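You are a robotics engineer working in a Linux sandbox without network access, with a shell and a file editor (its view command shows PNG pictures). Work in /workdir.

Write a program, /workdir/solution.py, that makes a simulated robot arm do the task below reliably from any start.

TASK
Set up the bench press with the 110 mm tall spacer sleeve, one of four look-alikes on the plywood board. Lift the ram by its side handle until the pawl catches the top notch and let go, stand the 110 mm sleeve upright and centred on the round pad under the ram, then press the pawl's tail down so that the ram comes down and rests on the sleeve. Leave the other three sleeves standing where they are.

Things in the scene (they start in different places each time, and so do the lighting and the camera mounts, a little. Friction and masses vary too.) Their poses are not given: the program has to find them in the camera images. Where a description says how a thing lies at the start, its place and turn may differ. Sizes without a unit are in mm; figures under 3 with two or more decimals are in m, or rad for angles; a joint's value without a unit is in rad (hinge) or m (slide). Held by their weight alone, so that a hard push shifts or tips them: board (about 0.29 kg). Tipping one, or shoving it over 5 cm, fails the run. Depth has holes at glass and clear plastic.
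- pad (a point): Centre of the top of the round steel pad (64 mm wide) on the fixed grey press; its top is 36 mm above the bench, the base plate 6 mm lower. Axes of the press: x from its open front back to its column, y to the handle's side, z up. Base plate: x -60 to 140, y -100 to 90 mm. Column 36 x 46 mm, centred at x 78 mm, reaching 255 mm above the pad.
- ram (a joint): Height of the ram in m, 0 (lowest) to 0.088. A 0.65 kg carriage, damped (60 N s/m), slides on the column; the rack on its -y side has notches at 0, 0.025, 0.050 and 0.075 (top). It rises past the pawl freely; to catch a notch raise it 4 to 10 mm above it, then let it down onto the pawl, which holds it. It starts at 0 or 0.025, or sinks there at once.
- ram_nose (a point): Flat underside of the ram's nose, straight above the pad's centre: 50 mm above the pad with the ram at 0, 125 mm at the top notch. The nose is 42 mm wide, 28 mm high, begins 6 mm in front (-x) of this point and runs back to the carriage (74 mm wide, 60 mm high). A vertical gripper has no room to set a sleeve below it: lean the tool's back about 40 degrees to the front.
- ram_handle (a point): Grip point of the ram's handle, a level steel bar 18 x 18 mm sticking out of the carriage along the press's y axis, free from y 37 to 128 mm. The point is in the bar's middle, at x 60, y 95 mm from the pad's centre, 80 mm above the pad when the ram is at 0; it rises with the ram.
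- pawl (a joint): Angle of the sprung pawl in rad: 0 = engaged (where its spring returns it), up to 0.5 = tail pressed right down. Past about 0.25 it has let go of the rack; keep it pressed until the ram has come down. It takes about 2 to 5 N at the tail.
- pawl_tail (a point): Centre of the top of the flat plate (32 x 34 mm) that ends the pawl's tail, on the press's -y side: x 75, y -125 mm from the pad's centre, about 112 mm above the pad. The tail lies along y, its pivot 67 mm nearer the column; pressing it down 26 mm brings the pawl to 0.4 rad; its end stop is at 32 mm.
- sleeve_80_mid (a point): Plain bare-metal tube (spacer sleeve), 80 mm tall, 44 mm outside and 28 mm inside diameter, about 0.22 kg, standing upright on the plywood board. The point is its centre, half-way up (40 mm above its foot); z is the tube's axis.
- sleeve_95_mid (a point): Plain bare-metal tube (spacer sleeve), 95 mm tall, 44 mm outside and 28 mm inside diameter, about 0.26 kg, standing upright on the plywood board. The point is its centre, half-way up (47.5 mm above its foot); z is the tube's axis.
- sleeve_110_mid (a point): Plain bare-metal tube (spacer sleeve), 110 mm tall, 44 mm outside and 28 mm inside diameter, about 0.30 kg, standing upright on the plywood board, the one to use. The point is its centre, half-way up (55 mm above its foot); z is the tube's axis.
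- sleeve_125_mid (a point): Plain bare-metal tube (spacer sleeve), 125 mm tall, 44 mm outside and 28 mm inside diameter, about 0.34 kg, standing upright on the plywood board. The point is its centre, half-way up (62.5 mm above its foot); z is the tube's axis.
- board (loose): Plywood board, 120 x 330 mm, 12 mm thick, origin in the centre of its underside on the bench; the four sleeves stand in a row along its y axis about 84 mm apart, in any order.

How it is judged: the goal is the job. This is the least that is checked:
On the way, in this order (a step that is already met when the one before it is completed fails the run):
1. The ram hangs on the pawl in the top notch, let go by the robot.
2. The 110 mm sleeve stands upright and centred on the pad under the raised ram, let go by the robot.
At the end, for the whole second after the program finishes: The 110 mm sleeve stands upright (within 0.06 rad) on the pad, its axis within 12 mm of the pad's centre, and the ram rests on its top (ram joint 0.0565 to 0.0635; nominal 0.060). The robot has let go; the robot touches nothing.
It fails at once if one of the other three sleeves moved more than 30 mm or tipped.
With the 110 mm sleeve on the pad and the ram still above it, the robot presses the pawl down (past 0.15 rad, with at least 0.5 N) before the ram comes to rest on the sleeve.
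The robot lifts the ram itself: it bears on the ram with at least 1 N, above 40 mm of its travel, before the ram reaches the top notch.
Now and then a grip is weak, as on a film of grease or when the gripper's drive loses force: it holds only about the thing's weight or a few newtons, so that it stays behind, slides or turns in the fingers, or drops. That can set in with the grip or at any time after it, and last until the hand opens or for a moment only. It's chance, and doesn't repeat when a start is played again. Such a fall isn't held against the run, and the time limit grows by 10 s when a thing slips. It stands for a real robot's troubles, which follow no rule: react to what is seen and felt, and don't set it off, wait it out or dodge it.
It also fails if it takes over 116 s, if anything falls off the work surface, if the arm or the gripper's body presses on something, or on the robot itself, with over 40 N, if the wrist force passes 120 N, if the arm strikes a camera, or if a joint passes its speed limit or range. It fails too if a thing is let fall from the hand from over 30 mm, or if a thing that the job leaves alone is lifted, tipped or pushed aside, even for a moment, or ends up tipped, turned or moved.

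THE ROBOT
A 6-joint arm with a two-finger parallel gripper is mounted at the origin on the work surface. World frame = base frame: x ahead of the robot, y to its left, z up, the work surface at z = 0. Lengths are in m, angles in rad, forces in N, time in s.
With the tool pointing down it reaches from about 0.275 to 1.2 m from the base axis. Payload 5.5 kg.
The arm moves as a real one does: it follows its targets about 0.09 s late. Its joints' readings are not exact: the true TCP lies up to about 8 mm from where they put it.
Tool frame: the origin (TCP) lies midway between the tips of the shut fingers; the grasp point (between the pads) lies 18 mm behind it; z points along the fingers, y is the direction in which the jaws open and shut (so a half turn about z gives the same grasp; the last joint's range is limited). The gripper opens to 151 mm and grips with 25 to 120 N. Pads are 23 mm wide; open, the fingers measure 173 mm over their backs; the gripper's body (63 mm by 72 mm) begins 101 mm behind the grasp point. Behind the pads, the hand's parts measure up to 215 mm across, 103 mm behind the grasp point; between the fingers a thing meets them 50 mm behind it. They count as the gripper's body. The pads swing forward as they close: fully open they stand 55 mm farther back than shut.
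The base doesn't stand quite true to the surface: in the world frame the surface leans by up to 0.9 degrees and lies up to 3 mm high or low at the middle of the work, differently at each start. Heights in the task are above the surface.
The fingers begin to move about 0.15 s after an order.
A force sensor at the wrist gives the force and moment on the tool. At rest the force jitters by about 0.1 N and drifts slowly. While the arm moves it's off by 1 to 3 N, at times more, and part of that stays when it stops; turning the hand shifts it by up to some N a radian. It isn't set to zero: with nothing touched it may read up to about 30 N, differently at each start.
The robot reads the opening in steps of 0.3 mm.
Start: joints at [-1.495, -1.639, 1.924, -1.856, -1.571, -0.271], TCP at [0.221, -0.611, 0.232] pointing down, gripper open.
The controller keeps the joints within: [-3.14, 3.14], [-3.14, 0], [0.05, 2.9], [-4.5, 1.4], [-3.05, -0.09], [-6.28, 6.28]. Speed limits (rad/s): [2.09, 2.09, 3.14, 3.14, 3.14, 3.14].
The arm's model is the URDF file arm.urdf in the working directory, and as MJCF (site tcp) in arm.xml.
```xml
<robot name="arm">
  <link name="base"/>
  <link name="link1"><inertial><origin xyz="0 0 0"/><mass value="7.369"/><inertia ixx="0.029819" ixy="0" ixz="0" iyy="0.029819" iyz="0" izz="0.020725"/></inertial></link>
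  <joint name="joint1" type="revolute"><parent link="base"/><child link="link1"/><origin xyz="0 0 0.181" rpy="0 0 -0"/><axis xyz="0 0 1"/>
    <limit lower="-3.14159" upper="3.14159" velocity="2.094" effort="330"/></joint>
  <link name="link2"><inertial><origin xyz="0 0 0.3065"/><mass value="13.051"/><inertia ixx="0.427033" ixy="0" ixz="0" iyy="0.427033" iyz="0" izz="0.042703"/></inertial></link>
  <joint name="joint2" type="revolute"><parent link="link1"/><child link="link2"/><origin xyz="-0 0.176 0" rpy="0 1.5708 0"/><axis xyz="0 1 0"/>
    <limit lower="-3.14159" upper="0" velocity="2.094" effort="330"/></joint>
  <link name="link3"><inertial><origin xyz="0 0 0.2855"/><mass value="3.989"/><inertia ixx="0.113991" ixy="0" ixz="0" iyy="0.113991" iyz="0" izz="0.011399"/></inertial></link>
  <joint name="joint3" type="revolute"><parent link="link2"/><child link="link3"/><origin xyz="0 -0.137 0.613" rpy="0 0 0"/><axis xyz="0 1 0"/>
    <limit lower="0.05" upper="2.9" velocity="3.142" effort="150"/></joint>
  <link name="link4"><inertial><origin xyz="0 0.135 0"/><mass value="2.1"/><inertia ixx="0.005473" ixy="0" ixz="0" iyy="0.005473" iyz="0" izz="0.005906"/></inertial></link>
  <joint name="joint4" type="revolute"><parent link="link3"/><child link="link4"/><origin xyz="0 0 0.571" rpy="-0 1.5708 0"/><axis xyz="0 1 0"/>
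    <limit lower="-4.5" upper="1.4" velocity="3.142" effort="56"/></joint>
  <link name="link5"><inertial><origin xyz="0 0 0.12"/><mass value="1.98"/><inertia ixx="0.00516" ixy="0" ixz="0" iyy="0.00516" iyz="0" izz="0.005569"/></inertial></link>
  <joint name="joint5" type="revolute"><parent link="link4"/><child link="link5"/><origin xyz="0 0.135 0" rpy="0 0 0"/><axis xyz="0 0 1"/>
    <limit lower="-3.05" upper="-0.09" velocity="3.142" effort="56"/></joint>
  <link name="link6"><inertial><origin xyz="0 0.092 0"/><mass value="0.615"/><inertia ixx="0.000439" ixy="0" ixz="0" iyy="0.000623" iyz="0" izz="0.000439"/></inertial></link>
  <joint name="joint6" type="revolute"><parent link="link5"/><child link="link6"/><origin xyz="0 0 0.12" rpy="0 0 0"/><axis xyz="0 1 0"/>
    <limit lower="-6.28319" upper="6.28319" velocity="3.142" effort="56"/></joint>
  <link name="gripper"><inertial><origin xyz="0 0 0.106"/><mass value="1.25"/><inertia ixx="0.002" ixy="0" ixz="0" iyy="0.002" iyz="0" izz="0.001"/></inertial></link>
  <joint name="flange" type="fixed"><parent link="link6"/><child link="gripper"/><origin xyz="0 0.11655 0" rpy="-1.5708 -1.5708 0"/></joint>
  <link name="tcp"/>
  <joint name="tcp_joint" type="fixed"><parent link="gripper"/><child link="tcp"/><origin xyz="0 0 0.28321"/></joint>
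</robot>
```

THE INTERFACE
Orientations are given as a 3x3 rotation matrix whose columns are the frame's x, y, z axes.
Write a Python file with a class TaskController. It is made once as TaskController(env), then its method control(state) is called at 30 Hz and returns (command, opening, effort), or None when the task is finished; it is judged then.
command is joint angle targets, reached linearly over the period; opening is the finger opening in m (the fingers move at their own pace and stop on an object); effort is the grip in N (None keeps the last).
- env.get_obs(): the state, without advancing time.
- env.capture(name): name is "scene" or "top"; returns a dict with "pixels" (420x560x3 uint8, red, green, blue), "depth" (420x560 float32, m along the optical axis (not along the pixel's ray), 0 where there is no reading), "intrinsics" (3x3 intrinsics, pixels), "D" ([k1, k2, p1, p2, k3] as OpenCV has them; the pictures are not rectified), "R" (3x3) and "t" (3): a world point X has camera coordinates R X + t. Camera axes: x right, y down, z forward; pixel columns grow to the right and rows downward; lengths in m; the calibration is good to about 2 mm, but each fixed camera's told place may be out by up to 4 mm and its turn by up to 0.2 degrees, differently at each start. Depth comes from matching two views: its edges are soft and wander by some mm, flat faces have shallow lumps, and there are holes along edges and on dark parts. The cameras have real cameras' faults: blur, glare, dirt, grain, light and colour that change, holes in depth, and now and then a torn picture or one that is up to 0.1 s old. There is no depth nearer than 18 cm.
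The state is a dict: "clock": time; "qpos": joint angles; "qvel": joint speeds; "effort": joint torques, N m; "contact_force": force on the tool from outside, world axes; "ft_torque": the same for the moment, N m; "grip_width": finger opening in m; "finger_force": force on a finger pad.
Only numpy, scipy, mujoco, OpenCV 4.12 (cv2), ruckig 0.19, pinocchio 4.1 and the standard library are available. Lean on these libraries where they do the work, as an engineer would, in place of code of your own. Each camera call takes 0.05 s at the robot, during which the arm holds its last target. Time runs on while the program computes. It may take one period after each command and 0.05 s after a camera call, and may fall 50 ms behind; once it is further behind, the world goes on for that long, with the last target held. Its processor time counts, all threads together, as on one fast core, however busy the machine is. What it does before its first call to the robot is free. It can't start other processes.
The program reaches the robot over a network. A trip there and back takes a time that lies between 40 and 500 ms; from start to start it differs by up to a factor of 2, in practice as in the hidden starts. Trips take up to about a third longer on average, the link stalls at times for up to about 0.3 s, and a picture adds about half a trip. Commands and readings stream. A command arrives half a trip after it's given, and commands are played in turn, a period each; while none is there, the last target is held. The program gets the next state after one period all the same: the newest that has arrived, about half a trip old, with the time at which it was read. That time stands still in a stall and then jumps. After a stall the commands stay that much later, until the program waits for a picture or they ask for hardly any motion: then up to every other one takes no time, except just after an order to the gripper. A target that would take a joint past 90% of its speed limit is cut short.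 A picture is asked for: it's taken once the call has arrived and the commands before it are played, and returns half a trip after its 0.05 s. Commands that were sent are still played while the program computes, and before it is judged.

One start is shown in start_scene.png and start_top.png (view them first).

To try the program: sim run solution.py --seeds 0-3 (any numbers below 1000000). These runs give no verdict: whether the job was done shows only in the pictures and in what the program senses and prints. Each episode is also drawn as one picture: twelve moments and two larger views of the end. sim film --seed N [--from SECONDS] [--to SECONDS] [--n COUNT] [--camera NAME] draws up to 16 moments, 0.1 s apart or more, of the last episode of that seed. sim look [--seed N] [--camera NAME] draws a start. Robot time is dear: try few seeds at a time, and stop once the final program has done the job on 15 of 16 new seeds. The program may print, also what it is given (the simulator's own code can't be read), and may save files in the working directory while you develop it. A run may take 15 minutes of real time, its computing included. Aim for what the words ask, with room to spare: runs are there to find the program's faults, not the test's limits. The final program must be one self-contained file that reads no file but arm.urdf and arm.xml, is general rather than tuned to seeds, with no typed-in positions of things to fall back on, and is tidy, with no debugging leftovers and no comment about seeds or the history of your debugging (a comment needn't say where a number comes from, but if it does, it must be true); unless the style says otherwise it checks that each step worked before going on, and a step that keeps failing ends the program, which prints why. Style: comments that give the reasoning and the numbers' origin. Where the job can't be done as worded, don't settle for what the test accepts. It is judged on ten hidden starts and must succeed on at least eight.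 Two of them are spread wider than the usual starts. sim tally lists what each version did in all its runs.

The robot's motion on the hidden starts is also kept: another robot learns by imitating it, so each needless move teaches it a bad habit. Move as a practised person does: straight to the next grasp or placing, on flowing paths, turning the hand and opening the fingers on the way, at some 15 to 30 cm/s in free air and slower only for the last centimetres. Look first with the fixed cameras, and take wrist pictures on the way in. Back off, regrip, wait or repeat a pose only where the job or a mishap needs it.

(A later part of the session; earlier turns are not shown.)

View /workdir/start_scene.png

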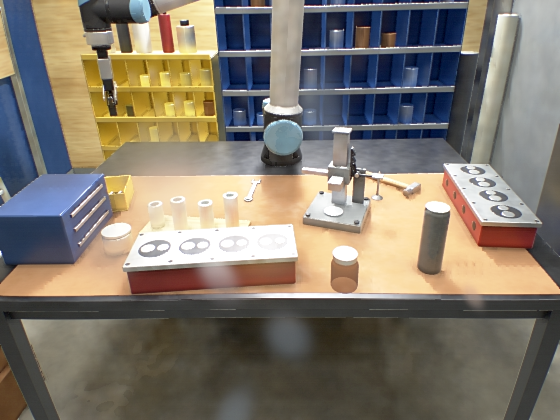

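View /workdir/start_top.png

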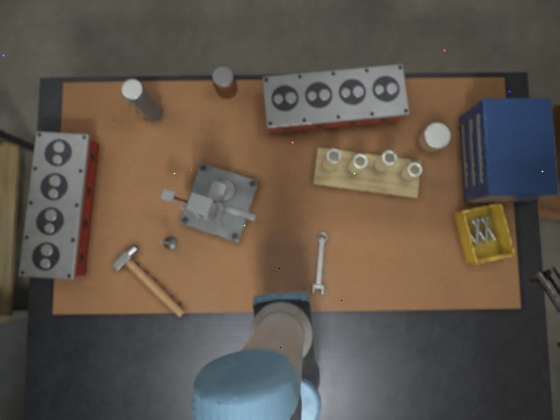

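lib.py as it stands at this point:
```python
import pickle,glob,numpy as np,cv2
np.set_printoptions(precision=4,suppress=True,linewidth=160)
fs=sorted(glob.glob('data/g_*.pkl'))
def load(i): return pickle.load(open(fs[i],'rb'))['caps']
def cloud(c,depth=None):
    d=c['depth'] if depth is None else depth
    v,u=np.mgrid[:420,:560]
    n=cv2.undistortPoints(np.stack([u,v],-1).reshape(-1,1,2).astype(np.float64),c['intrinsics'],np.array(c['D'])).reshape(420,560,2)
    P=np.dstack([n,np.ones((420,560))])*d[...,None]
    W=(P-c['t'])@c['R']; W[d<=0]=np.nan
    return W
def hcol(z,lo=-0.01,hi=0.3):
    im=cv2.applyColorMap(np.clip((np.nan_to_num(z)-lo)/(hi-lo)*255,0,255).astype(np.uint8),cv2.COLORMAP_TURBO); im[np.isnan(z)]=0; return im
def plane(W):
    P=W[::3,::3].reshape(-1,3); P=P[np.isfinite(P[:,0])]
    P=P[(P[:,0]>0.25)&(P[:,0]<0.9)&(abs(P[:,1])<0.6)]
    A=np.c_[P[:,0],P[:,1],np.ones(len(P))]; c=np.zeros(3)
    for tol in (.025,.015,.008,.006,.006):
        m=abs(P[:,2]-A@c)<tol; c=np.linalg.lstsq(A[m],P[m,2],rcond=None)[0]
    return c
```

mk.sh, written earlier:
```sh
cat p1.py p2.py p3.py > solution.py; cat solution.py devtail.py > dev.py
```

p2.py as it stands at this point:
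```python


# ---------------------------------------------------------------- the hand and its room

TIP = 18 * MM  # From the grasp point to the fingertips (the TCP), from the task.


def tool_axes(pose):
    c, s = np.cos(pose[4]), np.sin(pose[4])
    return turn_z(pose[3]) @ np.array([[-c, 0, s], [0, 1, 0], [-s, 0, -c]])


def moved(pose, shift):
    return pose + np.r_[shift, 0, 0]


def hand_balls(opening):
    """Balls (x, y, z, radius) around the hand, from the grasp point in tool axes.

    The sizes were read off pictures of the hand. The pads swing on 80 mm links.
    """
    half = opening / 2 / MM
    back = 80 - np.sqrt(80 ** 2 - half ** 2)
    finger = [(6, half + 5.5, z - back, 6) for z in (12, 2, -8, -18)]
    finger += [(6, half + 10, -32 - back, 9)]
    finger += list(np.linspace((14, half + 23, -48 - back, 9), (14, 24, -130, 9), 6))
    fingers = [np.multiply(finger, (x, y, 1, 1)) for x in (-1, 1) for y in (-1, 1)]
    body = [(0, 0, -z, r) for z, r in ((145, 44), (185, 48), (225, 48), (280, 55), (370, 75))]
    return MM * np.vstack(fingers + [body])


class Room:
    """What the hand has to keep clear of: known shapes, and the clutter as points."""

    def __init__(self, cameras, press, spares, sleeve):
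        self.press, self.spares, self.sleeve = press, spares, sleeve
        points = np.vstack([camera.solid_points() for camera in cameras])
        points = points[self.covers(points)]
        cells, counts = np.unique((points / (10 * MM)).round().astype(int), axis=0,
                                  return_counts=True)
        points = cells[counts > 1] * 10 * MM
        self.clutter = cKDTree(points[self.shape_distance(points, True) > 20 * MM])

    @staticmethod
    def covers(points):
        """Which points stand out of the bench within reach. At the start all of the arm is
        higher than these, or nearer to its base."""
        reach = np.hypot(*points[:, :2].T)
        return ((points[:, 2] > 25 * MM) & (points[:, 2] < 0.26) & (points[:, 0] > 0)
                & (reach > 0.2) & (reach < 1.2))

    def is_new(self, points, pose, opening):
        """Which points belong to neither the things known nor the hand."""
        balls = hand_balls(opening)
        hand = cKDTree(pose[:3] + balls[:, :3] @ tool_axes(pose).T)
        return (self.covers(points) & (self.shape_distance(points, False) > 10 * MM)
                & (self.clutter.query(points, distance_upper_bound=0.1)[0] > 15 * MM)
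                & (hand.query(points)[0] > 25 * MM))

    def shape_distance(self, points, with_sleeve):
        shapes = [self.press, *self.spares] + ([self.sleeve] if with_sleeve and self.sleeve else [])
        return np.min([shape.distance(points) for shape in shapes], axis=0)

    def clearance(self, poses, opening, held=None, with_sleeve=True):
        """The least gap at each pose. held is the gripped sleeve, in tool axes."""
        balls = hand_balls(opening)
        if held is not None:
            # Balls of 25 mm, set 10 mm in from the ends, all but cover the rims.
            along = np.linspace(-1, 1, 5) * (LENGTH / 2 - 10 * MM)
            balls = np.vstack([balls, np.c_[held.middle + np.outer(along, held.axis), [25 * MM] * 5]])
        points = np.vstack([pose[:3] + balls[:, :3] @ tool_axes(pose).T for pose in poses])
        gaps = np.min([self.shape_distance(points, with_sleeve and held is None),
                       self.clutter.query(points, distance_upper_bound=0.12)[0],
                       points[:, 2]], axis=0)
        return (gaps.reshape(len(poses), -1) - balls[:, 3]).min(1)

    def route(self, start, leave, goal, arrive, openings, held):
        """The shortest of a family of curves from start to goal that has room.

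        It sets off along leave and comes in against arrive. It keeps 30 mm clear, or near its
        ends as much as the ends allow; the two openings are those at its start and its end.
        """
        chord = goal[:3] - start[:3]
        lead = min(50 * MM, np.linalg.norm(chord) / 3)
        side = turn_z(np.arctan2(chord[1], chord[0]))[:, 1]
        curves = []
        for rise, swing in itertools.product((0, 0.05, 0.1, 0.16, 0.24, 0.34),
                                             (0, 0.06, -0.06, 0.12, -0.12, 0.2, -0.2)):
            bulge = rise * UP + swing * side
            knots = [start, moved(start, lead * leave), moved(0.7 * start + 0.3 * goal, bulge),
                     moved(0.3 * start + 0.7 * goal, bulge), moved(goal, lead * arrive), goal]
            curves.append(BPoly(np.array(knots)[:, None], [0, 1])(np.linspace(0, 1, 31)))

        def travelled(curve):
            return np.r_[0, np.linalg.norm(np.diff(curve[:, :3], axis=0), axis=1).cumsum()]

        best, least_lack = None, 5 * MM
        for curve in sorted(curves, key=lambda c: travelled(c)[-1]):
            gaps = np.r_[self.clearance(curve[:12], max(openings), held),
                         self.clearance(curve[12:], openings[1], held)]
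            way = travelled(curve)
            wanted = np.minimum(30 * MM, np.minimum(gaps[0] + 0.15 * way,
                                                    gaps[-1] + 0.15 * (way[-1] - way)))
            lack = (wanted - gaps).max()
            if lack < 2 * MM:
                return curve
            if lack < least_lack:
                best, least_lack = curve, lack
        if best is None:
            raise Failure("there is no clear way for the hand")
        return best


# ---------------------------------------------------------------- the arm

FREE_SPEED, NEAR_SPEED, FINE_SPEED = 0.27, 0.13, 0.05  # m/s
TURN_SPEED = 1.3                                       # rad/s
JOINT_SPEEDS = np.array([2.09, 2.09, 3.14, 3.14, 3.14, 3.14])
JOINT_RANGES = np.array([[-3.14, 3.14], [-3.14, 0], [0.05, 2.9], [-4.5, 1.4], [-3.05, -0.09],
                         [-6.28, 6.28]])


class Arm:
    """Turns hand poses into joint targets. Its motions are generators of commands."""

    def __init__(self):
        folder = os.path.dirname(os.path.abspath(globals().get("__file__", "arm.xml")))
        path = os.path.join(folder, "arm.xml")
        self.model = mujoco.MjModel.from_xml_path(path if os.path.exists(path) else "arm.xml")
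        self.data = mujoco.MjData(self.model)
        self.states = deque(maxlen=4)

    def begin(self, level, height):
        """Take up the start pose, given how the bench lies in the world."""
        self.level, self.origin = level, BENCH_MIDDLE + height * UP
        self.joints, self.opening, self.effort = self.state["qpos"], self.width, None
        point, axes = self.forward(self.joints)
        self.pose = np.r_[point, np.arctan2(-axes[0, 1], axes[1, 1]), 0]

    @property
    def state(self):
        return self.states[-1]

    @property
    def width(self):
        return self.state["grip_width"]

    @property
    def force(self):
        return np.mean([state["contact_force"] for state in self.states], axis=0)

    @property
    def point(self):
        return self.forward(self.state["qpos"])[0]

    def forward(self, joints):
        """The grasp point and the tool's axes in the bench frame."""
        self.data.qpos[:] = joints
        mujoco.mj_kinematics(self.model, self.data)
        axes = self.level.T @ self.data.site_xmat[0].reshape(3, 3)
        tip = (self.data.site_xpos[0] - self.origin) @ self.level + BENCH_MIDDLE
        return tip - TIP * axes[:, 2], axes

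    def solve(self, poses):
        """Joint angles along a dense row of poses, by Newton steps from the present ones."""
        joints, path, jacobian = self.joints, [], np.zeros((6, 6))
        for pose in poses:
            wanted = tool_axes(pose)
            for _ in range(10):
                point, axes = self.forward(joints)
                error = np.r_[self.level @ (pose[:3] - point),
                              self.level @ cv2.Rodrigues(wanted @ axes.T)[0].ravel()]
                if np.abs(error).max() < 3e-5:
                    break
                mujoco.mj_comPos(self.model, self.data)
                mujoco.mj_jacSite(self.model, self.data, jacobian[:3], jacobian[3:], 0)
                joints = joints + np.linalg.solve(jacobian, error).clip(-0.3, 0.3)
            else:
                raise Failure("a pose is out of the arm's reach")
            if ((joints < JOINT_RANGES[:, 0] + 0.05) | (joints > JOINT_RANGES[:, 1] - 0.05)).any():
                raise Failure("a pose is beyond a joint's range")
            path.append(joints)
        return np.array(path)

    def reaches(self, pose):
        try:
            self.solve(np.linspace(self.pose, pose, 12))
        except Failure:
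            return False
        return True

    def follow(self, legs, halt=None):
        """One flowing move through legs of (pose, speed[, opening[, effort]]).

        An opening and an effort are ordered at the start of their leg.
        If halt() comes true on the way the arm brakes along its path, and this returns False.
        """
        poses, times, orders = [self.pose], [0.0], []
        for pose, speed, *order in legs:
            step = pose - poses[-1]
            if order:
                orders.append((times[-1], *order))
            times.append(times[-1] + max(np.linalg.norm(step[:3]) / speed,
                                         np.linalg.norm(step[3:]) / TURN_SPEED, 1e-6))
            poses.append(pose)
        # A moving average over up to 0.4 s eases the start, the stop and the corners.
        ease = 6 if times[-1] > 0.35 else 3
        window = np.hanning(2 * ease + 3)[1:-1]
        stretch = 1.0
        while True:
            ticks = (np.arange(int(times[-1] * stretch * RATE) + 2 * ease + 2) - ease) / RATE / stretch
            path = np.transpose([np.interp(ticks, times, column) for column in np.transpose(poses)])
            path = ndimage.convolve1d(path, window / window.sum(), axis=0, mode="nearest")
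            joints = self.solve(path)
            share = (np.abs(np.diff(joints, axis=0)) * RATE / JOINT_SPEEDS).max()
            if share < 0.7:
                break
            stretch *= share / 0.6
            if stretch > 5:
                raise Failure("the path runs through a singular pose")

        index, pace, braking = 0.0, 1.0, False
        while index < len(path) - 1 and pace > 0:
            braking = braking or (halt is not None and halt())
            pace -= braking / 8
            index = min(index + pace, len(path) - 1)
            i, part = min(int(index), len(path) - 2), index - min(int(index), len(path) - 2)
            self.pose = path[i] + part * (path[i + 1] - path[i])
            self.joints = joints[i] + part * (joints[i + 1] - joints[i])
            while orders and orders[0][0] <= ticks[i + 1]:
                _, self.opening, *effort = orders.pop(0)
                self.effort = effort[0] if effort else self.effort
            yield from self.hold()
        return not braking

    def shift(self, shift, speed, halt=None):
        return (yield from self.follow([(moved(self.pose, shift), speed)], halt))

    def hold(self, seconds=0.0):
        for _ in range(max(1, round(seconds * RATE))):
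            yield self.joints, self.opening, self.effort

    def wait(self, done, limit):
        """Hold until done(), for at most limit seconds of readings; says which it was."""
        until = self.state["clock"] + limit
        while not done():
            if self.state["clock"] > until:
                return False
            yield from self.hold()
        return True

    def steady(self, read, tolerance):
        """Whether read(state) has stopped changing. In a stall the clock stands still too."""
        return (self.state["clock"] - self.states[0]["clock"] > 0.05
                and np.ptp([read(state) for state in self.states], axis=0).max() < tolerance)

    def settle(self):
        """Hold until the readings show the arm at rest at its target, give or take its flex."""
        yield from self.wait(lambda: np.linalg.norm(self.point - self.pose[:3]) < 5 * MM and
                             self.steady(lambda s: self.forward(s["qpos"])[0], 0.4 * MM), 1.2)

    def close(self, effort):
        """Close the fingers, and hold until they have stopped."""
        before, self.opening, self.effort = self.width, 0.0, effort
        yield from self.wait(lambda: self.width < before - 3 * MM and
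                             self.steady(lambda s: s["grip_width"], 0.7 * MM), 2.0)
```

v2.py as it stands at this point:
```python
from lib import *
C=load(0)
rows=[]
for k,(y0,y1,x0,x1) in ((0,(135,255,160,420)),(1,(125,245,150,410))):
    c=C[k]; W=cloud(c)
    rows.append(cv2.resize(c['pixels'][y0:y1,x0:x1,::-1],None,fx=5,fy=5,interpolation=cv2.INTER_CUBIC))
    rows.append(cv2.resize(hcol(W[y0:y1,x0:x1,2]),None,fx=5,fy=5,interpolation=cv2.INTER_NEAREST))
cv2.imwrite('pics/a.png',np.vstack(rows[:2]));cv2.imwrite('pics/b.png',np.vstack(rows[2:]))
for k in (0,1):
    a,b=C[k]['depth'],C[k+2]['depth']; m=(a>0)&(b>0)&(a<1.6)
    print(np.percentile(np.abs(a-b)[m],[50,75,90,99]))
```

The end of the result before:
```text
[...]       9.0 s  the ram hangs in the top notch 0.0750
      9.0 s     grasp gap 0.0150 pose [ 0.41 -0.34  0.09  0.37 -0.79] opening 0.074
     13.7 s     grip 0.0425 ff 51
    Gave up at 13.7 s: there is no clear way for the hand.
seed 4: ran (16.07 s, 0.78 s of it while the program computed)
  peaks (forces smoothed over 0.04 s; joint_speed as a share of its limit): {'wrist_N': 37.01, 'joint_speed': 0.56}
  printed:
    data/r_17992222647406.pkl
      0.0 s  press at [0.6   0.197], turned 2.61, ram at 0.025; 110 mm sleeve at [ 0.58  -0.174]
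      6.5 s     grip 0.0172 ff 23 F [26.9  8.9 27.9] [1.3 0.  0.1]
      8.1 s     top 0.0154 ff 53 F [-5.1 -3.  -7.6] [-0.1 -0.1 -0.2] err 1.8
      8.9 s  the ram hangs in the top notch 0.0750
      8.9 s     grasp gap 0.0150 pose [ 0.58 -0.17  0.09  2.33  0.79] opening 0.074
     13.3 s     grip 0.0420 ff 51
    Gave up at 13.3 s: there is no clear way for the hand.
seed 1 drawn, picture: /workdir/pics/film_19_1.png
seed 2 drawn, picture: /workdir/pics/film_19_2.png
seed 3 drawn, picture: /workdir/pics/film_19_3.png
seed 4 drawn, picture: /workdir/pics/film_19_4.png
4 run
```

```bash
cd /workdir; python3 - <<'E'
s=open('p2.py').read()
a=s.index('        best, least_lack = None'); b=s.index('# ---------------------------------------------------------------- the arm')
s=s[:a]+'''        best, least_lack = None, np.inf
        for curve in sorted(curves, key=lambda c: travelled(c)[-1]):
            gaps = np.r_[self.clearance(curve[:12], max(openings), held),
                         self.clearance(curve[12:], openings[1], held)]
            way = travelled(curve)
            ends = np.minimum(gaps[0] + 0.2 * np.maximum(way - 80 * MM, 0),
                              gaps[-1] + 0.2 * np.maximum(way[-1] - way - 80 * MM, 0))
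            lack = (np.minimum(ends, 30 * MM) - gaps).max()
            if lack < 3 * MM:
                return curve
            if lack < least_lack and (gaps > np.minimum(ends - 3 * MM, 10 * MM)).all():
                best, least_lack = curve, lack
        if best is None:
            raise Failure("there is no clear way for the hand")
        return best


'''+s[b:]
s=s.replace('''It keeps 30 mm clear, or near its
        ends as much as the ends allow; the two openings are those at its start and its end.''','''It keeps 30 mm clear (10 mm if
        need be), or near its ends what the ends allow. The openings are those at its two ends.''')
open('p2.py','w').write(s)
E
sh mk.sh
cat > fake.py <<'E'
import lib,sys,glob,pickle,time,numpy as np, solution as S, cv2
sets=[lib.load(i)[:2] for i in range(12)]
if len(sys.argv)>1:
    sets=[]
    for f in sorted(glob.glob('data/r_*'))[-int(sys.argv[1]):]: sets.append([c[2] for c in pickle.load(open(f,'rb'))[1][:2]])
orig=S.Room.route
def route(s,start,leave,goal,arrive,op,held):
    t=time.process_time(); c=orig(s,start,leave,goal,arrive,op,held); t=time.process_time()-t
    L=np.linalg.norm(np.diff(c[:,:3],axis=0),axis=1).sum(); g=s.clearance(c,op[1],held)
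    out.append('[%.2f/%.2f gap %2.0f,%2.0f,%2.0f z%.2f t%.2f]'%(L,np.linalg.norm(goal[:3]-start[:3]),g[0]*1e3,g.min()*1e3,g[-1]*1e3,c[:,2].max(),t)); return c
S.Room.route=route
S.held_sleeve=lambda sc,p,f:f; S.foot_on_pad=lambda sc,p,f,g=None:f
rh=S.ram_height
ims=[]
for C in sets:
    class Env:
        def capture(s,n): return C[0] if n=='top' else C[1]
    c=S.TaskController(Env()); out=[]; c.report=lambda t: out.append(t[8:]) if 'gap' in t else None
    S.ram_height=lambda cams,p,o=(): rh(cams,p) if len(cams)==2 else (.06 if o else .075)
    q=np.array([-1.495,-1.639,1.924,-1.856,-1.571,-0.271]); w=.151; t=0; P=[];Q=[]
    while True:
        r=c.control(dict(clock=t,qpos=q,grip_width=w,finger_force=0.,contact_force=np.array([0,0,9.*(c.held is not None and c.arm.pose[2]<.118)])))
        if r is None: break
        q=r[0]; t+=1/30; P.append(c.arm.pose[:3]);Q.append(q); w=max(r[1],.016 if c.room.press.ram<.07 else .042)
    print('%.1f'%t,*out)
    im=C[0]['pixels'][:,:,::-1].copy(); im=cv2.resize(im,None,fx=1.5,fy=1.5); P=np.array(P)
    cv2.polylines(im,[(c.cameras['top'].project(P*[1,1,0]+[0,0,.1])*1.5).astype(np.int32)],False,(0,255,0),1); ims.append(im[120:480,180:760])
ims+=[ims[0]*0]*(-len(ims)%3)
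cv2.imwrite('pics/a.png',np.vstack([np.hstack(ims[i:i+3]) for i in range(0,len(ims),3)]))
E
OMP_NUM_THREADS=1 python3 fake.py
```

View /workdir/pics/a.png

```text
17.9 [0.78/0.77 gap 237,29,29 z0.25 t0.01]  gap 0.0148 pose [ 0.51 -0.14  0.09  2.49  0.79] opening 0.074 [0.32/0.29 gap 39,31,35 z0.25 t0.01] [0.37/0.32 gap 31,28,37 z0.20 t0.02] [0.25/0.18 gap 16,16,38 z0.24 t0.02]
18.4 [0.85/0.85 gap 244,26,26 z0.26 t0.01]  gap 0.0150 pose [ 0.53 -0.07  0.09  2.37  0.79] opening 0.074 [0.33/0.30 gap 39,26,26 z0.25 t0.01] [0.35/0.33 gap 37,36,37 z0.18 t0.01] [0.25/0.18 gap 16,16,38 z0.24 t0.02]
18.0 [0.72/0.71 gap 235,29,29 z0.25 t0.01]  gap 0.0150 pose [ 0.58 -0.28  0.09 -0.34 -0.79] opening 0.074 [0.39/0.36 gap 39,30,35 z0.25 t0.01] [0.40/0.37 gap 39,33,37 z0.18 t0.02] [0.25/0.18 gap 16,16,38 z0.24 t0.02]
19.9 [0.78/0.77 gap 233,29,29 z0.26 t0.01]  gap 0.0150 pose [ 0.41 -0.35  0.09  0.37 -0.79] opening 0.074 [0.47/0.46 gap 39,34,35 z0.25 t0.01] [0.76/0.54 gap 30,25,37 z0.38 t0.12] [0.25/0.18 gap 16,16,38 z0.24 t0.02]
18.8 [0.82/0.81 gap 230,29,29 z0.24 t0.01]  gap 0.0150 pose [ 0.58 -0.17  0.09  2.33  0.79] opening 0.074 [0.41/0.38 gap 39,31,35 z0.25 t0.01] [0.49/0.35 gap 23,22,37 z0.23 t0.10] [0.25/0.18 gap 16,16,38 z0.24 t0.02]
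19.3 [0.80/0.79 gap 233,26,26 z0.25 t0.01]  gap 0.0150 pose [ 0.62 -0.28  0.09  2.74  0.79] opening 0.074 [0.46/0.44 gap 39,30,35 z0.25 t0.01] [0.49/0.43 gap 43,28,37 z0.23 t0.06] [0.25/0.18 gap 16,16,38 z0.24 t0.02]
18.0 [0.68/0.67 gap 244,29,29 z0.26 t0.01]  gap 0.0150 pose [ 0.46 -0.33  0.09  2.62  0.79] opening 0.074 [0.38/0.35 gap 39,34,35 z0.25 t0.01] [0.44/0.40 gap 39,32,37 z0.18 t0.02] [0.25/0.18 gap 16,16,38 z0.24 t0.02]
19.8 [0.79/0.78 gap 243,29,29 z0.26 t0.01]  gap 0.0150 pose [ 0.39 -0.31  0.09  1.62  0.79] opening 0.074 [0.54/0.51 gap 39,29,35 z0.25 t0.01] [0.66/0.51 gap 31,27,37 z0.32 t0.11] [0.25/0.18 gap 16,16,38 z0.24 t0.02]
20.2 [0.83/0.82 gap 233,29,29 z0.25 t0.01]  gap 0.0150 pose [ 0.65 -0.22  0.09  2.62  0.79] opening 0.074 [0.51/0.49 gap 39,29,35 z0.25 t0.01] [0.75/0.47 gap 26,19,37 z0.38 t0.14] [0.25/0.18 gap 16,16,38 z0.24 t0.02]
19.1 [0.70/0.70 gap 228,29,29 z0.24 t0.01]  gap 0.0150 pose [ 0.53 -0.39  0.09  2.67  0.79] opening 0.074 [0.51/0.48 gap 39,29,35 z0.25 t0.01] [0.57/0.47 gap 40,28,37 z0.18 t0.08] [0.25/0.18 gap 16,16,38 z0.24 t0.02]
19.3 [0.77/0.76 gap 234,26,26 z0.25 t0.01]  gap 0.0150 pose [ 0.51 -0.18  0.09  2.22  0.79] opening 0.074 [0.40/0.37 gap 39,33,35 z0.25 t0.01] [0.60/0.37 gap 33,27,37 z0.32 t0.12] [0.25/0.18 gap 16,16,38 z0.24 t0.02]
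19.2 [0.77/0.76 gap 237,26,26 z0.25 t0.01]  gap 0.0150 pose [ 0.44 -0.25  0.09  2.2   0.79] opening 0.074 [0.41/0.38 gap 39,25,25 z0.25 t0.01] [0.59/0.47 gap 34,31,37 z0.20 t0.07] [0.25/0.18 gap 16,16,38 z0.24 t0.02]
```

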